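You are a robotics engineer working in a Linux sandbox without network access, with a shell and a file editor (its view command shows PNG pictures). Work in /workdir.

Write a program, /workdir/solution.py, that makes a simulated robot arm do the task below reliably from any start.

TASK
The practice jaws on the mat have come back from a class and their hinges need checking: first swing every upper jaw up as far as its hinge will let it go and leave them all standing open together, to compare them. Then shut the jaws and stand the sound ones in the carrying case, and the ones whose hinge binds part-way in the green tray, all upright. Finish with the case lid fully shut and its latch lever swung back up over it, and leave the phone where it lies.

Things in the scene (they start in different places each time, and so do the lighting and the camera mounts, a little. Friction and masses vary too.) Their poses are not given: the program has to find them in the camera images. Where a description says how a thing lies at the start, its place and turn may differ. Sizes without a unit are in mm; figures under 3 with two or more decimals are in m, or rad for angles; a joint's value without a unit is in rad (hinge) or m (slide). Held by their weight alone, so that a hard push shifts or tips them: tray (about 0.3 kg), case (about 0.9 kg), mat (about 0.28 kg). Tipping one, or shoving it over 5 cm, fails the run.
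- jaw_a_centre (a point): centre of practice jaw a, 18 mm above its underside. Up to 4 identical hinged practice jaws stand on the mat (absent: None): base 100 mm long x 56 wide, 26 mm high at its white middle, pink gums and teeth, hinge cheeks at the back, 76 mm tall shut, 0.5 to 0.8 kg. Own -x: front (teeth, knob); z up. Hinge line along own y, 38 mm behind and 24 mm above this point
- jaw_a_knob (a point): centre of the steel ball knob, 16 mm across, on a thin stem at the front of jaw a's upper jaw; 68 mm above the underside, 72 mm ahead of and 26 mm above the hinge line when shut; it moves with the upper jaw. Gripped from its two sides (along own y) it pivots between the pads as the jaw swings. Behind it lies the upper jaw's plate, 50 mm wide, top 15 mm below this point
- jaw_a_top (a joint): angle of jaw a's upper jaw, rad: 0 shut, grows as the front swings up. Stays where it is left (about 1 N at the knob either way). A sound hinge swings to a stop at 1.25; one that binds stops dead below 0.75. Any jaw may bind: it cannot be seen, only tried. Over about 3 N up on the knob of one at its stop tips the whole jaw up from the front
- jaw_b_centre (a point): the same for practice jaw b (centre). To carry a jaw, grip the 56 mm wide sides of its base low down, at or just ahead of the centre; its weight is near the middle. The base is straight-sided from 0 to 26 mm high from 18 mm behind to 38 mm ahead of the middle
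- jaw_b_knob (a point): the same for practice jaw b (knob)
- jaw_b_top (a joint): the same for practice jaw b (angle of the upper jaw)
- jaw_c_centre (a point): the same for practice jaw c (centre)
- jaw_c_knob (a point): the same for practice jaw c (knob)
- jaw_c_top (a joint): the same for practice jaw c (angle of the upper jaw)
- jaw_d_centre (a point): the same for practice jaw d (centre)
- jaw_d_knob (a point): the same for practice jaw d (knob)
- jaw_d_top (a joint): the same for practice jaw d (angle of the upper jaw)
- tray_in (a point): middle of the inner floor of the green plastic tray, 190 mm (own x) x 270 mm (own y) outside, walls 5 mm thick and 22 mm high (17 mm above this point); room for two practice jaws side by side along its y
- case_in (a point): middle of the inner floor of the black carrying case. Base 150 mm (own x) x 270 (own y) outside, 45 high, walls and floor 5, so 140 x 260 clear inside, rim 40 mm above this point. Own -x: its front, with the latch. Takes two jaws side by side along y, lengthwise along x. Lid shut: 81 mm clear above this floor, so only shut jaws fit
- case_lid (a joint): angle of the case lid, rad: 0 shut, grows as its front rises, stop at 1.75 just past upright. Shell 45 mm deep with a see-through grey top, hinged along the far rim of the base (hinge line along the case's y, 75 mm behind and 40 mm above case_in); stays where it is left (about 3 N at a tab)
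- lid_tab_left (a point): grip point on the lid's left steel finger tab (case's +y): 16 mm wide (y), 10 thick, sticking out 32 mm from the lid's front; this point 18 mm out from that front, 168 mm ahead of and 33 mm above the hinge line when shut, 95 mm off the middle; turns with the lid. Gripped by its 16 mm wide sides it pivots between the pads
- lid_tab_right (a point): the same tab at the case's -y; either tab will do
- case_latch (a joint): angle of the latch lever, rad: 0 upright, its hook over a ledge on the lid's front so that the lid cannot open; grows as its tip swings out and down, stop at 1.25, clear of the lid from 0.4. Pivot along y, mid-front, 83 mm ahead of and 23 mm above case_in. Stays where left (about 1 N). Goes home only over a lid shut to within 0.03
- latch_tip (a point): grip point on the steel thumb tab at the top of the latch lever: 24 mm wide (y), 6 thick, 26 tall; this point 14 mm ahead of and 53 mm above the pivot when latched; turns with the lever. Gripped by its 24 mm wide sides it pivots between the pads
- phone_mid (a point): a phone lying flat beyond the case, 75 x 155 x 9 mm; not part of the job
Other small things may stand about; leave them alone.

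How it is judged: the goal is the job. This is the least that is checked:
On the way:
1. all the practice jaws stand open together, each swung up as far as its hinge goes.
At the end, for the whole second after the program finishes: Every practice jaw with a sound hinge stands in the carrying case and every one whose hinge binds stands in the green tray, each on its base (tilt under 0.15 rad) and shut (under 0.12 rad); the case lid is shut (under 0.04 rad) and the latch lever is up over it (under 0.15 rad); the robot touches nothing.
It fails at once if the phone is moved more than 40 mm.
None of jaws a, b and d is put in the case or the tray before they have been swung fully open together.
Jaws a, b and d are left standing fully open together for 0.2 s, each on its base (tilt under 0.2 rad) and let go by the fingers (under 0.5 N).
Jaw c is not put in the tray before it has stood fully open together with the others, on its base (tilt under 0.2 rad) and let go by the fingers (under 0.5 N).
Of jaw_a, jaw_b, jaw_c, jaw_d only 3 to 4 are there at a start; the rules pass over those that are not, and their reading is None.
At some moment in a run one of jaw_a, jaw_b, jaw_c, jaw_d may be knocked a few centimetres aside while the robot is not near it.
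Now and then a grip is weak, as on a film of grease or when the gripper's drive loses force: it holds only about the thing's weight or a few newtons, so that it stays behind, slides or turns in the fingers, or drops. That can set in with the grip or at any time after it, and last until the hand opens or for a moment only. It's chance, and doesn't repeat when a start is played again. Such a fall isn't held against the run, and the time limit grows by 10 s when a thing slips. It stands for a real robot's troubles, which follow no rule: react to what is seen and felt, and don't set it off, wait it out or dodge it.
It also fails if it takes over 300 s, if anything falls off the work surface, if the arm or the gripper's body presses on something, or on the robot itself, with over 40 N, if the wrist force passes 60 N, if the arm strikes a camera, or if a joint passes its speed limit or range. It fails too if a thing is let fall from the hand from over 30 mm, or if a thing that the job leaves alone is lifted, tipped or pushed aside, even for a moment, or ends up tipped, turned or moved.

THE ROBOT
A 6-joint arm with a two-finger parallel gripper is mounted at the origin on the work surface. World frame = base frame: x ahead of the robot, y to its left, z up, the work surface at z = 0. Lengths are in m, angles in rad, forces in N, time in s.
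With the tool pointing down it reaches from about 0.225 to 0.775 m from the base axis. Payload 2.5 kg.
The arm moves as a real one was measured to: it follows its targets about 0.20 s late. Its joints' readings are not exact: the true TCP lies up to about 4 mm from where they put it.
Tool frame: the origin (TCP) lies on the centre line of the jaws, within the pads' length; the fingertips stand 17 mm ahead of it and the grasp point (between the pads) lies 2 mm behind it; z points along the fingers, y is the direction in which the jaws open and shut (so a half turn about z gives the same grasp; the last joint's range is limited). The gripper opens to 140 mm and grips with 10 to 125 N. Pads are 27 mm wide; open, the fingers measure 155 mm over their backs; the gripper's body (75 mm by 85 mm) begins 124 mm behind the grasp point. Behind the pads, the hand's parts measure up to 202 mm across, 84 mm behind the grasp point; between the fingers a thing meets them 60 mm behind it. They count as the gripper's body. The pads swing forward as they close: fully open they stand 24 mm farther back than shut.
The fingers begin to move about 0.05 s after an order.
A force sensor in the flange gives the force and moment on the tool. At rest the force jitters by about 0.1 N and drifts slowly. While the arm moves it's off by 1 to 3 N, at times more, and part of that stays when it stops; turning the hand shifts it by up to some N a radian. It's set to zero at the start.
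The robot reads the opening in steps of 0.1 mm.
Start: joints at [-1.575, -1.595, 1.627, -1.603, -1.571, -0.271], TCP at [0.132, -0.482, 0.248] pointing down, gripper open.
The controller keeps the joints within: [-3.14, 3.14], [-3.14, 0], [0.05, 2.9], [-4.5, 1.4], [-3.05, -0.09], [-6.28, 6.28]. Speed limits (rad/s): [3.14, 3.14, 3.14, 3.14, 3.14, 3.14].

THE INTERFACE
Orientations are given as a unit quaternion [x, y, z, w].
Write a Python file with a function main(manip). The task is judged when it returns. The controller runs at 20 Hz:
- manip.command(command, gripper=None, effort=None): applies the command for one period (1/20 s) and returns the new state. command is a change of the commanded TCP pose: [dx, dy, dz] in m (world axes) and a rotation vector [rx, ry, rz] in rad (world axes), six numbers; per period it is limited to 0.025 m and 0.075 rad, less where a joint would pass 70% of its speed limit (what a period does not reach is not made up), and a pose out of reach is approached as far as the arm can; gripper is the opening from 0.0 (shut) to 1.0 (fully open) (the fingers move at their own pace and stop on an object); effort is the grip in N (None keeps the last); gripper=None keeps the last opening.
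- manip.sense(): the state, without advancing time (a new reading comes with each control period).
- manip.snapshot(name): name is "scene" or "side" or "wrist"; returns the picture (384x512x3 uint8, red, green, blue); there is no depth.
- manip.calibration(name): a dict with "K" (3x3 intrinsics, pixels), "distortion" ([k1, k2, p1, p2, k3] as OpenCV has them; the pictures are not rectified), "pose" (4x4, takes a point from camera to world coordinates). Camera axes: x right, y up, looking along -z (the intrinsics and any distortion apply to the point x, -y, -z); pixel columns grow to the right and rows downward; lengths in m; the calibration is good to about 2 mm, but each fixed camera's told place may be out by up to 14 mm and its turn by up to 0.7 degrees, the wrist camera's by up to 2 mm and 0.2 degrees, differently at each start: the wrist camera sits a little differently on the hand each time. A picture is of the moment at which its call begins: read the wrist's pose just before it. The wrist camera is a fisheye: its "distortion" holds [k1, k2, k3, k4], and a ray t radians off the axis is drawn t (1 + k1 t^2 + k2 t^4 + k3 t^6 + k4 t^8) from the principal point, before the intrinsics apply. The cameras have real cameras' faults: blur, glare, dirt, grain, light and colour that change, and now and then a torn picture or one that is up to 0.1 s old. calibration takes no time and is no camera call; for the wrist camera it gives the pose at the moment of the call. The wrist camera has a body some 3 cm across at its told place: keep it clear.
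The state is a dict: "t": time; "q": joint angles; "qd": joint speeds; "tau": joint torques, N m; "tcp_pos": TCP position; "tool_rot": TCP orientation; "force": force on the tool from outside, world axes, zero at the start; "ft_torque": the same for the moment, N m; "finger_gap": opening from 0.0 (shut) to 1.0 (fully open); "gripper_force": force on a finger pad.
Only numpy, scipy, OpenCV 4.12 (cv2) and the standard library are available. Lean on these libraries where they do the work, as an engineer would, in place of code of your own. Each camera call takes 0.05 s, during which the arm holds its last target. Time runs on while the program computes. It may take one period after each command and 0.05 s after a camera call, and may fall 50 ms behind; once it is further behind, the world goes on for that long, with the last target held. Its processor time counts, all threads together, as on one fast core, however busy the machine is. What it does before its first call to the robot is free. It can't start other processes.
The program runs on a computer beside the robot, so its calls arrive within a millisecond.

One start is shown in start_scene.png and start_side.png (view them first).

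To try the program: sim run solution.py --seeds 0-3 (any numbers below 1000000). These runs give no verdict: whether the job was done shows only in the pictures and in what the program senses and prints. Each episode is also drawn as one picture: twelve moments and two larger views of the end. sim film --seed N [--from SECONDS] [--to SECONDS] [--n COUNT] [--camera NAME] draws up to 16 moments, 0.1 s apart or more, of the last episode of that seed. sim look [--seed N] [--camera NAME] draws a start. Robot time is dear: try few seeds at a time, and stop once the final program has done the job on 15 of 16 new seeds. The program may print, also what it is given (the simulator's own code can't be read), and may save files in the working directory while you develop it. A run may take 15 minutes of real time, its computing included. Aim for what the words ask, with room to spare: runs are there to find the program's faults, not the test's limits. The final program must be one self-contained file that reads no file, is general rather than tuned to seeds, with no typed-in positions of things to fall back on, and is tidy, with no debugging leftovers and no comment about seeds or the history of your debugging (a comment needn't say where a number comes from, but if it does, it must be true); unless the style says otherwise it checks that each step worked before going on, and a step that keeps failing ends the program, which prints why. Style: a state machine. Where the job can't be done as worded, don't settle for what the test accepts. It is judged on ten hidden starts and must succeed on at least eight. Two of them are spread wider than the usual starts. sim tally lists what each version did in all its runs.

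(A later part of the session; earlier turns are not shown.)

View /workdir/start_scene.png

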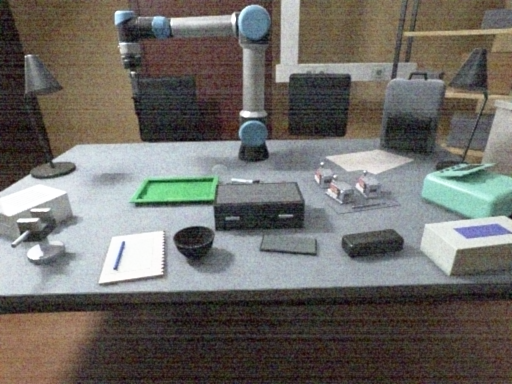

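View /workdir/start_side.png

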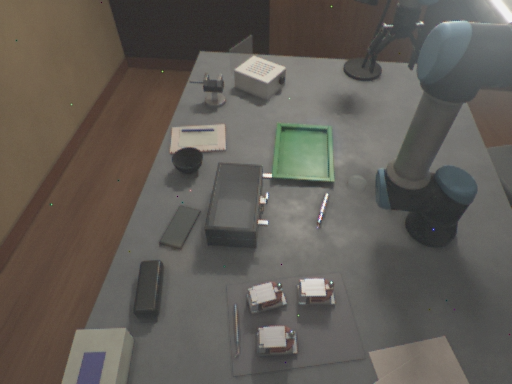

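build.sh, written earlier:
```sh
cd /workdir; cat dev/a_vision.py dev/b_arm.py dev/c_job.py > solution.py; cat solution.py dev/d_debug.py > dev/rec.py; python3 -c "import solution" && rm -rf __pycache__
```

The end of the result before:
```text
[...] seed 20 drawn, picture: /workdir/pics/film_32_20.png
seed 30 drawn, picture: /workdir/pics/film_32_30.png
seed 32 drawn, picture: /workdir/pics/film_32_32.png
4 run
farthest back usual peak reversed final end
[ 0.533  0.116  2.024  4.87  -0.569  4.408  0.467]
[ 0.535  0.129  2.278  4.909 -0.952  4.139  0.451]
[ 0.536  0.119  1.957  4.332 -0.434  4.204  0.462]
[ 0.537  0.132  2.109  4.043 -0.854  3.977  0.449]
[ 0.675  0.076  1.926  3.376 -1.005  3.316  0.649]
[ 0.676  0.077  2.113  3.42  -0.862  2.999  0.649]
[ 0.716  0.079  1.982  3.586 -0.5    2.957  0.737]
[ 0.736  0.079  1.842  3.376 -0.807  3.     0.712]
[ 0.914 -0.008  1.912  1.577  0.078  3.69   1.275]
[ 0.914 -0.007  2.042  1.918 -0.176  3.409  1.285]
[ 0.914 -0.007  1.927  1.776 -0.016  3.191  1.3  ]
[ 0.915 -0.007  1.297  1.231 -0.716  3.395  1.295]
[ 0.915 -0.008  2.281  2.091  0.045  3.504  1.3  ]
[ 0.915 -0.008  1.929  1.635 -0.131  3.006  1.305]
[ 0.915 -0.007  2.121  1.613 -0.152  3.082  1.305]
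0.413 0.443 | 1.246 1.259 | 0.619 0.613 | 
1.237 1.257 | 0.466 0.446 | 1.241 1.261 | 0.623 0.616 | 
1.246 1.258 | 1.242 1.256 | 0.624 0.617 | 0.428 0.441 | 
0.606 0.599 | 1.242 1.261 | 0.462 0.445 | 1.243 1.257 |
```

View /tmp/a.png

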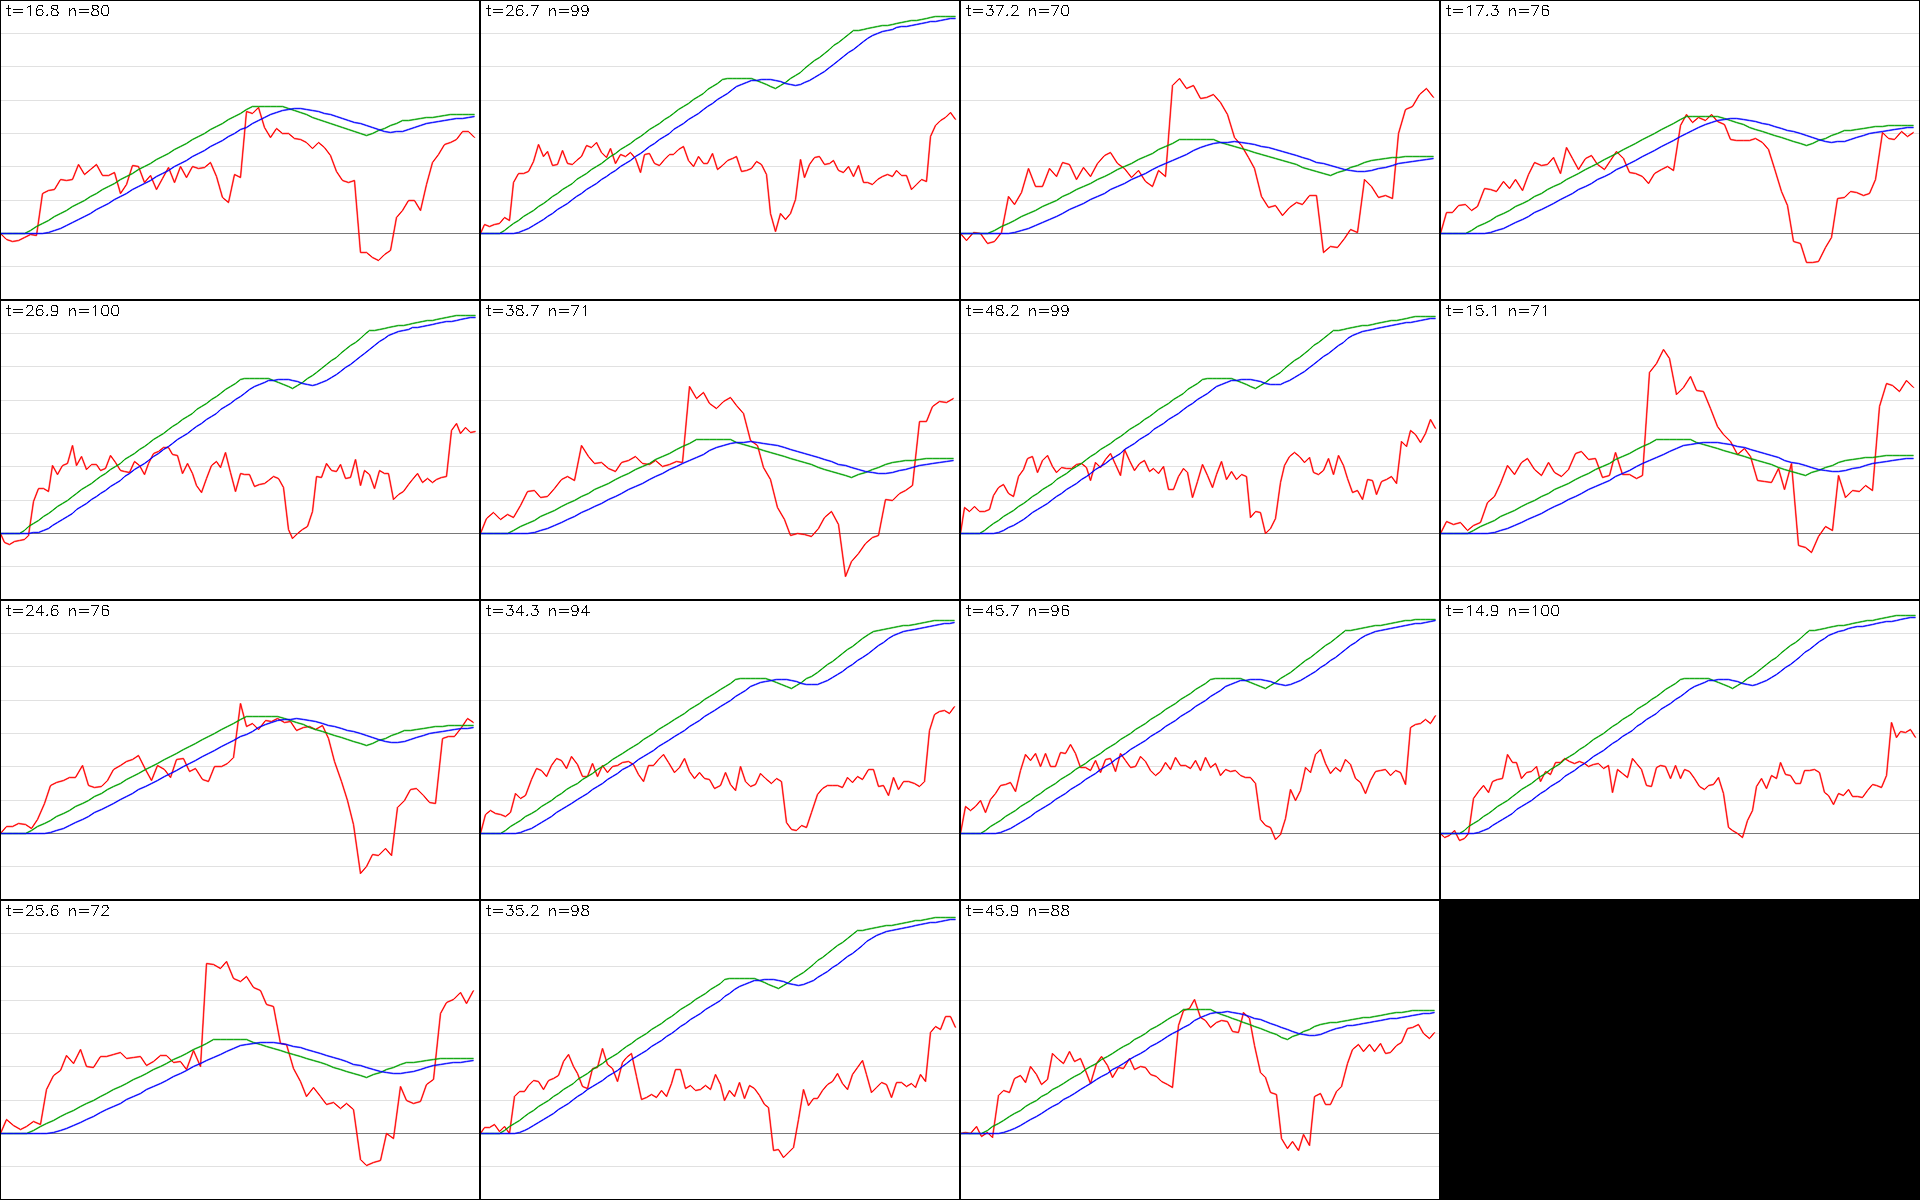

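```bash
cd /workdir && sh dev/build.sh; wc -l solution.py; cat dev/c_job.py
```

```bash
cd /workdir && cat dev/b_arm.py
```

```bash
cd /workdir && cat dev/a_vision.py
```

```text
1416 solution.py


# ---------------------------------------------------------------------------------------------
# The job
# ---------------------------------------------------------------------------------------------

TIME_LIMIT, SLIP_ALLOWANCE = 300.0, 10.0
TRIES = 5
MAT_TOP, FLOOR_TOP, LID_HEIGHT = 0.002, 0.005, 0.09
CARRY_HEIGHT, LOOK_HEIGHT, HIGH = 0.135, 0.17, 0.28    # of the TCP; HIGH clears the open lid
JAW_WIDTH, PLATE_TOP = 0.056, 0.053
GRIP_AHEAD, GRIP_HEIGHT = 0.004, 0.007                 # where on a jaw's base the fingertips go
HELD_HEIGHT = GRIP_HEIGHT + tips_ahead(JAW_WIDTH)      # of the TCP above a held jaw's underside
LEAST_PLAY = 0.005                                     # that a finger needs to go down beside a thing
LID_OPEN, LID_CLEAR = 1.74, 1.55                       # the angle aimed for, and the least accepted
LATCH_OPEN, LATCH_CLEAR = 0.8, 0.55
LEVEL = 0.1                                            # a jaw that seems to tilt less is taken to be level
FAIR_MATCH, GOOD_MATCH = 0.58, 0.7
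PLANAR = {X: 0.01, Y: 0.01, YAW: 0.2}
TILTED = {**PLANAR, PITCH: 0.2, ROLL: 0.2}
ANY_YAW = np.arange(-np.pi, np.pi, 0.2)


def outline(half_x, half_y, z=0.0):
    """Points along the sides of a level rectangle."""
    u = np.linspace(-1, 1, 41)
    sides = [np.c_[u, 0 * u + s] for s in (-1, 1)] + [np.c_[0 * u + s, u] for s in (-1, 1)]
    return np.c_[np.vstack(sides) * [half_x, half_y], np.full(4 * len(u), z)]


JAW_MIDDLE = 0.026 * UP
JAW_FOOT = outline(0.05, JAW_WIDTH / 2)
JAW_BODY = np.r_[JAW_FOOT, outline(0.042, 0.025, PLATE_TOP)]


def tilt(pose):
    return float(np.arccos(np.clip(attitude(pose)[Z, Z], -1, 1)))


def on_side(pose):
    return abs(pose[ROLL]) > 1.1


def level(pose):
    return changed(pose, {PITCH: 0.0, ROLL: 0.0})


@dataclass(eq=False)
class Container:
    name: str
    inside: tuple     # half of the clear length and width
    outside: tuple
    rim: float
    pose: np.ndarray = None

    def holds(self, pose):
        """Whether a jaw at the pose stands on its floor."""
        foot = to_local(self.pose, to_world(pose, JAW_FOOT))
        return bool((np.abs(foot) < [*np.add(self.inside, 3 * MM), 0.012]).all())

    def covers(self, point):
        return bool((np.abs(to_local(self.pose, point[:3])[:2]) < self.outside).all())

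    def walls(self):
        return to_world(self.pose, np.r_[outline(*self.inside, self.rim), outline(*self.outside, self.rim)])


@dataclass(eq=False)
class Jaw:
    name: str
    pose: np.ndarray
    opened: np.ndarray = None    # its pose when it was left at its stop
    home: Container = None
    shut_angle: float = 0.0      # what the camera made of its angle after it was felt to shut
    fallen: bool = False
    stowed: bool = False

    def is_shut(self):
        return self.pose[TOP] < max(0.075, self.shut_angle + 0.04)


class Job:
    """The state machine. Each state does one step, checks it, and returns the next state:

    survey > count_jaws > open_jaw (each) > compare > shut_jaw (each)
      > fetch > stow > check_stowed (each; unlatch > open_lid come before the first sound one)
      > inspect > shut_lid > latch > inspect

    A jaw that gets away is taken up again by find_fallen and, if need be, by free_jaw or by
    carry_back > right_jaw. A state that fails raises a Setback; too many end the program.
    """

    def __init__(self, manip):
        self.arm = Arm(manip)
        self.case = Container("case", (0.07, 0.13), (0.075, 0.135), 0.045)
        self.tray = Container("tray", (0.09, 0.13), (0.108, 0.148), 0.022)
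        self.jaws = []
        self.jaw = None    # the one being worked on
        self.tried_again = False

    def run(self):
        state, setbacks, deadline = self.survey, Counter(), TIME_LIMIT
        while state:
            if self.arm.time > deadline:
                self.report(f"stopped: out of time before {state.__name__}")
                return
            try:
                state = state()
            except Setback as setback:
                self.report(f"{state.__name__}: {setback}")
                deadline += SLIP_ALLOWANCE * isinstance(setback, Slipped)
                setbacks[state.__name__, self.jaw] += 1
                astray = self.arm.holding or state in (self.carry_back, self.right_jaw, self.free_jaw)
                self.back_off()
                if setbacks[state.__name__, self.jaw] >= TRIES:
                    self.report(f"stopped: {state.__name__} failed {TRIES} times")
                    return
                state = self.find_fallen if astray else setback.then or state
        self.report("done")

    def report(self, text):
        print(f"{self.arm.time:6.1f} s  {text}")

    def back_off(self):
        """Let go of whatever is held, setting a jaw down first, and lift the hand clear."""
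        arm = self.arm
        if arm.holding:
            self.jaw.pose, self.jaw.fallen = make_pose(*arm.position[:2], MAT_TOP, arm.yaw), True
            arm.holding = JAW_WIDTH / 2
            with suppress(Setback):
                arm.rest(8)
                self.set_down(self.floor_under(arm.position), None)
            arm.holding = None
        if arm.grip > 1.0:
            arm.fingers(arm.gap + 0.02)
        with suppress(Setback):
            arm.rise(self.safe_height(arm.target, arm.yaw, LOOK_HEIGHT), speed=0.15)

    # Getting about

    def safe_height(self, point, yaw, least, half_span=0.105):
        """`least`, or HIGH if the hand would there meet the open lid or a jaw lying on the shut one."""
        case = self.case.pose
        if case is None:
            return least
        if case[TOP] < 0.2:
            perched = any(jaw.pose[Z] > PLATE_TOP for jaw in self.jaws)
            return HIGH if perched and not self.arm.holding else least
        hand = to_local(case, to_world(make_pose(*point[:2], yaw=yaw), outline(0.045, half_span)))
        front = min(to_local(case, LID_HINGES[0].handle_at(case))[X] - 0.03, 0.075)
        in_lid = (hand[:, X] > front) & (hand[:, X] < 0.16) & (np.abs(hand[:, Y]) < 0.15)
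        return HIGH if in_lid.any() else least

    def travel(self, goal, yaw, gap=None):
        """Up, across and down to the goal, clear of everything on the table."""
        arm = self.arm
        least, half_span, speed = (CARRY_HEIGHT, 0.075, 0.3) if arm.holding else (LOOK_HEIGHT, 0.105, 0.42)

        def height_for(route):
            stops = [(arm.target, arm.yaw)] + [(point, arm.yaw + wrap(yaw - arm.yaw)) for point in route]
            return max(self.safe_height(a + u * (b - a), a_yaw + u * (b_yaw - a_yaw), least, half_span)
                       for (a, a_yaw), (b, b_yaw) in itertools.pairwise(stops) for u in np.linspace(0, 1, 15))

        routes = [[goal]]
        if arm.holding:    # rather round the open lid than over it
            beside = to_local(self.case.pose, arm.target)
            routes.append([to_world(self.case.pose, np.r_[-0.02, beside[1:]]), goal])
        route = min(routes, key=height_for)
        height = height_for(route)
        arm.rise(height, speed)
        for point in route:
            arm.glide(np.r_[point[:2], max(height, goal[Z])], yaw, speed, gap)
        if goal[Z] < height - MM:
            arm.rest(4)
            arm.glide(goal, speed=speed)
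        arm.settle()

    def look(self, spot, yaw, height=LOOK_HEIGHT):
        """Take a view with the camera above a spot."""
        goal = np.r_[spot[:2], 0.0] - turn(Z, yaw) @ self.arm.camera_offset
        goal[:2] *= np.clip(np.hypot(*goal[:2]), *RADII) / np.hypot(*goal[:2])
        goal[Z] = max(height, self.safe_height(goal, yaw, LOOK_HEIGHT))
        self.travel(goal, yaw, FULL_GAP)
        if self.arm.gap < FULL_GAP - 2 * MM:
            self.arm.fingers(FULL_GAP)
        return self.arm.view()

    def reach_down(self, point, yaw, gap, feel=0.0):
        """Come down until the fingertips are at a point. Over the last stretch, `feel` long, the
        hand feels its way, and stays just above whatever it meets."""
        arm = self.arm
        z = point[Z] + tips_ahead(gap)
        self.travel(np.r_[point[:2], max(z + feel + 0.04, LOOK_HEIGHT)], yaw, gap)
        if abs(arm.gap - gap) > 2 * MM:
            arm.fingers(gap)
        arm.glide(np.r_[point[:2], z + max(feel, 0.012)], speed=0.2, limit=10.0)
        if feel:
            if arm.lower(z, 0.009, 3.0, arm.rest(8)):
                arm.rise(arm.target[Z] + 3 * MM)
        elif arm.lower(z, 0.04, 6.0, arm.rest(2)):
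            raise Setback("the fingers came down on something")

    def take_handle(self, hinge, pose):
        self.reach_down(hinge.handle_at(pose) - 0.008 * UP, pose[YAW], hinge.width + 0.024)
        return Swing(self.arm, hinge, pose)

    def obstacles(self, jaw):
        """Points along the tops of the things that the fingers could meet beside a jaw."""
        case = self.case.pose
        lid = outline(0.075, 0.135, LID_HEIGHT) if case[TOP] < 0.2 else outline(0.03, 0.135, 0.2) + [0.11, 0, 0]
        others = [to_world(j.pose, JAW_BODY if tilt(j.pose) else JAW_FOOT + PLATE_TOP * UP)
                  for j in self.jaws if j is not jaw]
        return np.vstack([*others, self.case.walls(), self.tray.walls(), to_world(case, lid)])

    def play(self, obstacles, tips, width):
        """How much further the right and the left finger could open, with their tips at a level pose
        on a thing of a width."""
        x, y, z = to_local(tips, obstacles).T
        near = (np.abs(x) < np.where(z < 0.14, 0.02, 0.045)) & (z > -3 * MM)
        free = np.abs(y) - width / 2 - finger_thickness(z)
        return np.array([free[near & (side * y > 0)].min(initial=0.1) for side in (-1, 1)])

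    def base_play(self, jaw):
        """The fingers' play when they grip the jaw's base."""
        tips = make_pose(*to_world(level(jaw.pose), [-GRIP_AHEAD, 0, GRIP_HEIGHT]), jaw.pose[YAW])
        return self.play(self.obstacles(jaw), tips, JAW_WIDTH)

    def floor_under(self, point):
        if self.case.covers(point):
            return LID_HEIGHT if self.case.pose[TOP] < 0.2 else FLOOR_TOP
        return FLOOR_TOP if self.tray.covers(point) else MAT_TOP

    def resting(self, pose, floor=None):
        """The jaw's pose with its lowest point on what lies under it, and level if it nearly is."""
        pose = level(pose) if tilt(pose) < LEVEL else pose.copy()
        pose[Z] += (self.floor_under(pose) if floor is None else floor) - to_world(pose, JAW_BODY)[:, Z].min()
        pose[TOP] = np.clip(pose[TOP], 0, SOUND_STOP)
        return pose

    # Seeing

    def match_jaw(self, view, jaw):
        """The jaw's pose, if the view shows it within a knock of where it was."""
        angles = [jaw.pose[TOP]] + [a for a in (0, 0.3, 0.6, 0.9, SOUND_STOP) if abs(a - jaw.pose[TOP]) > 0.15]
        model = JAW_FROM_SIDE if on_side(jaw.pose) else JAW
        free = {**(TILTED if jaw.fallen and model is JAW else PLANAR), TOP: 0.3}
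        for yaws in ((-0.1, 0.0, 0.1), np.arange(-0.9, 0.91, 0.15)):
            guesses = variants(jaw.pose, {YAW: jaw.pose[YAW] + np.array(yaws), TOP: angles})
            pose, score = locate(model, view, guesses, 0.06, 0.045, free)
            if score > GOOD_MATCH:
                break
        if 0 < tilt(pose) < LEVEL:
            pose = fit(model, view, level(pose), {**PLANAR, TOP: 0.3})
        if score > FAIR_MATCH and all(distance(pose, j.pose) > 0.045 for j in self.jaws if j is not jaw):
            return pose
        return None

    def pink_spots(self, view):
        return [spot for spot in view.blobs(view.red > 0.06, 0.02, 0.045, 0.06) if distance(spot, view.eye) < 0.3]

    def spot_jaws(self, view, known=()):
        """The poses of the shut jaws that stand near the middle of a view, other than the known."""
        found = []
        for spot in self.pink_spots(view):
            if all(distance(spot, p) > 0.045 for p in [*known, *found]):
                guesses = variants(make_pose(*spot, MAT_TOP), {YAW: ANY_YAW})
                pose, score = locate(JAW, view, guesses, 0.035, 0.045, {**PLANAR, TOP: 0.1})
                if score > FAIR_MATCH and all(distance(pose, p) > 0.055 for p in [*known, *found]):
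                    found.append(pose)
        return found

    def search_jaw(self, jaw):
        """Find the jaw from high above where it was last, however it lies."""
        view = self.look(jaw.pose, np.arctan2(jaw.pose[Y], jaw.pose[X]), HIGH)
        others = [j.pose for j in self.jaws if j is not jaw]
        gums = [to_world(pose, [-0.015, 0, 0]) for pose in others]
        spots = [spot for spot in self.pink_spots(view) if all(distance(spot, gum) > 0.035 for gum in gums)]
        ways = [(JAW, TILTED, [{}, {TOP: 0.5}, {TOP: 1.1}, {PITCH: 0.4}, {PITCH: -0.4}, {ROLL: 0.5}, {ROLL: -0.5}]),
                (JAW_FROM_SIDE, PLANAR, [{ROLL: roll, TOP: top} for roll in (-np.pi / 2, np.pi / 2) for top in (0, 0.4)])]
        found = []
        for spot in sorted(spots, key=lambda s: distance(s, jaw.pose))[:2]:
            floors = [MAT_TOP] + [LID_HEIGHT] * (self.floor_under(np.r_[spot, 0]) == LID_HEIGHT)
            for floor, (model, free, lies) in itertools.product(floors, ways):
                guesses = [self.resting(changed(make_pose(*spot, yaw=yaw), lie), floor)
                           for lie in lies for yaw in ANY_YAW]
                pose, score = locate(model, view, guesses, 0.05, 0.04, {**free, TOP: 0.2}, keep=6)
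                if score > FAIR_MATCH and all(distance(pose, other) > 0.04 for other in others):
                    found.append((score, self.resting(pose, floor)))
            if any(score > GOOD_MATCH for score, _ in found):
                break
        if not found:
            raise Setback(f"{jaw.name} is not to be seen")
        return max(found, key=lambda f: f[0])[1]

    def see_jaw(self, jaw):
        """Measure the jaw from just ahead of it, and again from its new place if it has moved."""
        for _ in range(3):
            view = self.look(to_world(level(jaw.pose), [-0.045, 0, 0]), jaw.pose[YAW])
            pose = self.match_jaw(view, jaw)
            if pose is None:
                jaw.pose = self.search_jaw(jaw)
                jaw.fallen |= tilt(jaw.pose) > 0
                continue
            moved = distance(pose, jaw.pose) > 0.015 or abs(wrap(pose[YAW] - jaw.pose[YAW])) > 0.3
            lowest = to_world(jaw.pose, JAW_BODY)[:, Z].min()
            jaw.pose = self.resting(pose, lowest if jaw.fallen else None)
            if not moved:
                return jaw.pose
        raise Setback(f"{jaw.name} cannot be made out")

    def see_held(self):
        """The pose of the jaw in the fingers, or None if it is not made out."""
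        arm = self.arm
        guesses = []
        for pitch, slid in itertools.product((0.0, -0.3, 0.3, -0.6, 0.6), (0.0, 0.015)):
            pose = changed(make_pose(*(arm.position - slid * UP), arm.yaw), {PITCH: pitch})
            pose[:3] = to_world(pose, [GRIP_AHEAD, 0, -HELD_HEIGHT])
            guesses.append(pose)
< truncated lines 320-400 >
...t((j for j in self.jaws if j.opened is None), None)
        if jaw is None:
            return self.compare
        pose = self.see_jaw(jaw)
        swing = self.take_handle(JAW_HINGE, changed(pose, {TOP: 0.0}) if jaw.is_shut() else pose)
        try:
            if swing.aim > 0.2:    # it may be at its stop already: take a run-up
                swing.to(max(swing.aim - 0.3, 0.05), 0.6, 6.0)
                swing.wait(4)
            stop = swing.to_stop()
        finally:
            jaw.pose[TOP] = min(swing.angle, SOUND_STOP)
        swing.release()
        angle = self.see_jaw(jaw)[TOP]
        sound = angle > SOUND_STOP - (0.03 if stop is None else 0.05)
        binds = stop is not None and angle < BINDING_STOP + 0.05 and -0.06 < angle - stop < 0.12
        if not (sound or binds):
            raise Setback(f"{jaw.name} stands at {angle:.2f} rad, where no stop was felt")
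        jaw.opened, jaw.home = jaw.pose.copy(), self.case if sound else self.tray
        self.report(f"{jaw.name} stops at {angle:.2f} rad: for the {jaw.home.name}")
        return self.open_jaw

    def compare(self):
        """See that all the jaws still stand as they were left; a knock can jolt one partly shut."""
        self.jaw = None
        binding = [jaw for jaw in self.jaws if jaw.home is self.tray]
        if len(binding) > 2 and not self.tried_again:
            self.report("more jaws bind than the tray is meant for: trying them once more")
            self.tried_again = True
            for jaw in binding:
                jaw.opened = None
            return self.open_jaw
        view, _ = self.overview()
        for jaw in self.jaws:
            pose = self.match_jaw(view, jaw)
            if pose is None or distance(pose, jaw.opened) > 0.008 or jaw.opened[TOP] - pose[TOP] > 0.08:
                pose = self.see_jaw(jaw)
                if distance(pose, jaw.opened) > 0.006 or jaw.opened[TOP] - pose[TOP] > 0.04:
                    self.report(f"{jaw.name} has been disturbed")
                    jaw.opened = None
        if any(jaw.opened is None for jaw in self.jaws):
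            return self.open_jaw
        self.report("all the jaws stand open together")
        return self.shut_jaw

    def shut_jaw(self):
        """Shut the foremost open jaw."""
        jaw = next((j for j in reversed(self.jaws) if not j.is_shut()), None)
        if jaw is None:
            return self.fetch
        self.jaw = jaw
        swing = self.take_handle(JAW_HINGE, self.see_jaw(jaw))
        try:
            pressed = swing.shut(0.8, 5.0)
        finally:
            jaw.pose[TOP] = max(swing.angle, 0.0)
        swing.release()
        angle = self.see_jaw(jaw)[TOP]
        if pressed and angle < 0.12:
            jaw.shut_angle = angle
        if not jaw.is_shut():
            raise Setback(f"{jaw.name} is still open by {angle:.2f} rad")
        self.report(f"{jaw.name} is shut")
        return self.shut_jaw

    # States: carrying

    def fetch(self):
        """Pick up the next jaw: a fallen one first, then those for the tray, hemmed-in ones last."""
        waiting = [j for j in self.jaws if not j.stowed]
        if not waiting:
            return self.inspect
        self.jaw = min(waiting, key=lambda j: (not j.fallen, self.base_play(j).min() < 0.01,
                                               j.home is self.case, distance(j.pose, j.home.pose)))
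        arm, jaw = self.arm, self.jaw
        if jaw.home is self.case and self.case.pose[TOP] < LID_CLEAR:
            return self.unlatch
        pose = self.see_jaw(jaw)
        if on_side(pose):
            return self.right_jaw if distance(pose, jaw.opened) < 0.03 else self.carry_back
        if tilt(pose) > 0:
            return self.free_jaw
        if not jaw.is_shut():
            return self.shut_jaw
        if jaw.home.holds(pose):
            return self.check_stowed
        room = self.base_play(jaw)
        if room.min() < LEAST_PLAY:
            return self.free_jaw

        play = np.minimum(room / 2, 0.012)
        gap = JAW_WIDTH + play.sum()
        height = GRIP_HEIGHT + tips_ahead(JAW_WIDTH) - tips_ahead(gap)
        self.reach_down(to_world(pose, [-GRIP_AHEAD, (play[1] - play[0]) / 2, height]), pose[YAW], gap,
                        feel=0.05 if room.min() < 0.01 else 0.025 * jaw.fallen)
        tare = arm.rest(2)
        arm.fingers(0.0, CARRY_GRIP)
        if abs(arm.gap - JAW_WIDTH) > 4 * MM:
            raise Setback(f"the fingers did not close on the base of {jaw.name}")
        arm.rest(2)
        arm.holding = arm.gap - 2.5 * MM
        arm.rise(arm.target[Z] + 0.015)
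        weight = tare[Z] - arm.rest(7)[Z]
        in_hand = self.see_held()
        allowed = 0.025 if jaw.fallen else 0.009
        if weight < 2.5 or arm.grip < CARRY_GRIP / 2 or (in_hand is not None and self.sag(in_hand) > allowed):
            raise Setback(f"{jaw.name} did not come up squarely with the hand")
        return self.stow

    def free_place(self, jaw):
        """Where in its container the jaw is to stand: the far side first, then beside the others."""
        home = jaw.home
        count = sum(j.home is home for j in self.jaws)
        near = np.copysign(1, to_local(home.pose, jaw.pose[:3])[Y])
        taken = [to_local(home.pose, to_world(j.pose, JAW_FOOT))[:, Y]
                 for j in self.jaws if j is not jaw and home.covers(j.pose)]

        def room(y):
            beside = [max(t.min() - y, y - t.max()) for t in taken]
            return min([home.inside[Y] - abs(y), *beside]) - JAW_WIDTH / 2

        slots, enough = ((0.06, -0.06), 0.03) if count <= 2 else ((0.083, 0.0, -0.083), 0.018)
        y = next((-near * y for y in slots if room(-near * y) > enough), None)
        if y is None:
            y = max(np.arange(-0.09, 0.091, 0.002), key=room)
        if room(y) < 0.016:
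            raise Setback(f"there is no room for {jaw.name} in the {home.name}")
        return make_pose(*to_world(home.pose, [0, y, FLOOR_TOP]), home.pose[YAW])

    def set_down(self, floor, sag):
        """Lower the jaw, which sags by so much (None: unknown), until it stands, and let go. The grip
        is eased first, so that the jaw slides or rights itself in the fingers before the force grows."""
        arm = self.arm
        tare, near = arm.rest(2), floor + HELD_HEIGHT + 0.008
        if sag is not None:
            arm.glide(np.r_[arm.target[:2], near + sag], speed=0.15, limit=9.0)
        arm.step(effort=LANDING_GRIP)
        arm.rest(3)
        if arm.target[Z] < near + 2 * MM or not arm.lower(near, 0.018, 10.0, tare):
            arm.lower(near - 0.013, 0.009, 4.0, tare)
        arm.holding = None
        self.jaw.pose = make_pose(*arm.target[:2], floor, arm.yaw)
        arm.fingers(arm.gap + np.clip(self.base_play(self.jaw).min(), 0.006, 0.02))

    def stow(self):
        """Carry the jaw to its container and stand it there."""
        arm, jaw = self.arm, self.jaw
        place = self.free_place(jaw)
        self.travel(np.r_[to_world(place, [-GRIP_AHEAD, 0, 0])[:2], CARRY_HEIGHT], place[YAW])
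        in_hand = self.see_held()
        shift = 0.0 if in_hand is None else to_local(place, in_hand[:3])[X]
        if abs(shift) > 5 * MM:
            arm.glide(arm.target - attitude(place)[:, X] * shift)
            arm.settle()
        self.set_down(FLOOR_TOP, None if in_hand is None else self.sag(in_hand))
        return self.check_stowed

    def check_stowed(self):
        jaw = self.jaw
        if not (jaw.home.holds(self.see_jaw(jaw)) and jaw.is_shut()):
            raise Setback(f"{jaw.name} does not stand shut in the {jaw.home.name}", then=self.fetch)
        jaw.stowed, jaw.fallen = True, False
        self.report(f"{jaw.name} stands in the {jaw.home.name}")
        return self.fetch

    def inspect(self):
        """See the jaws once more: those in the case before its lid goes down, the others at the end."""
        home = self.case if self.case.pose[TOP] > 0.2 else self.tray
        for jaw in sorted((j for j in self.jaws if j.home is home), key=lambda j: distance(j.pose, self.arm.target)):
            jaw.stowed = home.holds(self.see_jaw(jaw)) and jaw.is_shut()
            if not jaw.stowed:
                raise Setback(f"{jaw.name} no longer stands shut in the {home.name}", then=self.fetch)
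        return self.shut_lid if home is self.case else None

    # States: a jaw that has fallen or is hemmed in

    def find_fallen(self):
        """Find the jaw that got away, and measure again a container that it may have struck."""
        jaw = self.jaw
        jaw.pose = self.search_jaw(jaw)
        if distance(jaw.pose, self.tray.pose) < 0.24:
            self.see_tray()
        if distance(jaw.pose, self.case.pose) < 0.22:
            self.see_case(LID_HINGES[0])
        return self.fetch

    def seize(self, jaw):
        """Grip a jaw however it lies: across or along it, and as low as there is room for the fingers."""
        arm, body, obstacles = self.arm, to_world(jaw.pose, JAW_BODY), self.obstacles(jaw)
        along = np.copysign(np.pi / 2, wrap(np.arctan2(jaw.pose[Y], jaw.pose[X]) - jaw.pose[YAW]))
        for height, twist in itertools.product((0.014, 0.028, 0.04, 0.05), (0.0, along)):
            tips = make_pose(*to_world(jaw.pose, JAW_MIDDLE)[:2], body[:, Z].min() + height, jaw.pose[YAW] + twist)
            span = to_local(tips, body)[:, Y]
            tips[:3] = to_world(tips, [0, (span.min() + span.max()) / 2, 0])
            room = self.play(obstacles, tips, np.ptp(span))
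            if room.min() > LEAST_PLAY:
                break
        else:
            raise Setback(f"there is no room for the fingers round {jaw.name}")
        play = np.minimum(room / 2, 0.01)
        gap = np.ptp(span) + play.sum()
        forward = tips_ahead(0.8 * np.ptp(span)) - tips_ahead(gap)
        self.reach_down(to_world(tips, [0, (play[1] - play[0]) / 2, forward]), tips[YAW], gap, feel=0.065 - height)
        arm.fingers(0.0, CARRY_GRIP)
        if arm.gap < 0.7 * np.ptp(span) - 0.01:
            raise Setback(f"the fingers did not get hold of {jaw.name}")
        arm.holding = arm.gap - 0.02

    def carry_back(self):
        """Carry a jaw that lies on its side back to where it stood: there is room to right it."""
        arm, jaw = self.arm, self.jaw
        self.seize(jaw)
        sag = arm.target[Z] - to_world(jaw.pose, JAW_BODY)[:, Z].min() - HELD_HEIGHT + 0.015
        goal = to_world(changed(jaw.opened, {ROLL: jaw.pose[ROLL]}), JAW_MIDDLE)
        arm.rise(CARRY_HEIGHT + sag, speed=0.15)
        self.travel(np.r_[goal[:2], arm.target[Z]], arm.yaw + wrap(jaw.opened[YAW] - jaw.pose[YAW]))
        self.set_down(MAT_TOP, sag)
        jaw.pose = self.search_jaw(jaw)
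        if on_side(jaw.pose) and distance(jaw.pose, jaw.opened) > 0.03:
            raise Setback(f"{jaw.name} is not back where it stood")
        return self.fetch

    def right_jaw(self):
        """Tip a jaw that lies on its side back on to its base, pushing high up on its plate."""
        arm, jaw = self.arm, self.jaw
        floor = to_world(jaw.pose, JAW_BODY)[:, Z].min()
        push = -attitude(jaw.pose)[:, Z] * [1, 1, 0]
        push /= np.linalg.norm(push)
        start = np.r_[to_world(jaw.pose, [0.012, 0, PLATE_TOP])[:2], floor + 0.043] - 0.018 * push
        self.reach_down(start, jaw.pose[YAW], 0.0, feel=0.02)
        arm.glide(arm.target + 0.012 * push, speed=0.04, limit=12.0)
        arm.glide(arm.target + 0.055 * push + 0.026 * UP, speed=0.06, limit=15.0)
        arm.rest(8)
        jaw.pose[:3] += 0.03 * push
        jaw.pose = self.search_jaw(jaw)
        if on_side(jaw.pose):
            raise Setback(f"{jaw.name} still lies on its side")
        return self.fetch

    def free_jaw(self):
        """Move a jaw that leans on something, or has no room for a finger, to a free place close by."""
        arm, jaw = self.arm, self.jaw
        flat, downhill = level(jaw.pose), attitude(jaw.pose)[:, Z]
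        floor = to_world(jaw.pose, JAW_BODY)[:, Z].min()
        x, y, z = to_local(changed(flat, {Z: floor}), self.obstacles(jaw)).T

        def merit(shift):
            ahead, aside, _ = shift @ attitude(flat)
            clearance = np.maximum(np.abs(x - ahead) - 0.05, np.abs(y - aside) - JAW_WIDTH / 2 - finger_thickness(z) - 0.006)
            return clearance[z > 0].min(initial=0.008) - 0.1 * np.linalg.norm(shift) + 0.15 * shift @ downhill

        shift = max((turn(Z, a)[:, X] * r for r in (0.015, 0.03, 0.045, 0.06, 0.08) for a in ANY_YAW), key=merit)
        self.seize(jaw)
        arm.rise(arm.target[Z] + 0.008)
        arm.rest(4)
        arm.glide(arm.target + shift, speed=0.05, limit=20.0)
        arm.rest(4)
        self.set_down(self.floor_under(arm.position), None)
        jaw.fallen = True
        self.find_fallen()
        if tilt(jaw.pose) > 0 or not (jaw.home.holds(jaw.pose) or self.base_play(jaw).min() >= LEAST_PLAY):
            raise Setback(f"{jaw.name} is not free yet")
        return self.fetch

    # States: the case

    def work(self, hinge, goal, rate):
        """Swing the lid or the latch, just seen, to an angle, and return the angle then seen."""
        case, doubt = self.case.pose, 1.75
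        swing = self.take_handle(hinge, case)
        try:
            if goal == 0:
                if not swing.shut(rate, 7.0):
                    raise Setback("it was not felt to go home")
            else:
                swing.to(goal, rate, 12.0)
                swing.wait(7)
            doubt = 0.2
        finally:
            case[hinge.index] = max(swing.angle, 0.0)
            swing.release()
            self.see_case(hinge, doubt)
        return self.case.pose[hinge.index]

    def nearer_tab(self):
        opened = changed(self.case.pose, {TOP: LID_OPEN})
        return min(LID_HINGES, key=lambda hinge: np.hypot(*hinge.handle_at(opened)[:2]))

    def unlatch(self):
        if self.case.pose[TOP] < 0.2:
            self.see_case(LID_HINGES[0])
            if self.case.pose[LATCH] < LATCH_CLEAR and self.work(LATCH_HINGE, LATCH_OPEN, 0.7) < LATCH_CLEAR:
                raise Setback("the latch did not open")
        return self.open_lid

    def open_lid(self):
        if self.work(self.nearer_tab(), LID_OPEN, 0.5) < LID_CLEAR:
            raise Setback("the lid did not open")
        self.report("the case is open")
        return self.fetch

    def shut_lid(self):
        tab = self.nearer_tab()
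        self.see_case(tab)
        if self.work(tab, 0.0, 0.5) > 0.05:
            raise Setback("the lid did not shut")
        return self.latch

    def latch(self):
        """The latch only goes home over a lid that is fully shut."""
        self.see_case(LATCH_HINGE, 0.2)
        for _ in range(2):
            if self.work(LATCH_HINGE, 0.0, 0.7) < 0.075:
                self.report("the case is shut and latched")
                return self.inspect
        raise Setback("the latch did not go home", then=self.shut_lid)


def main(manip):
    Job(manip).run()
```

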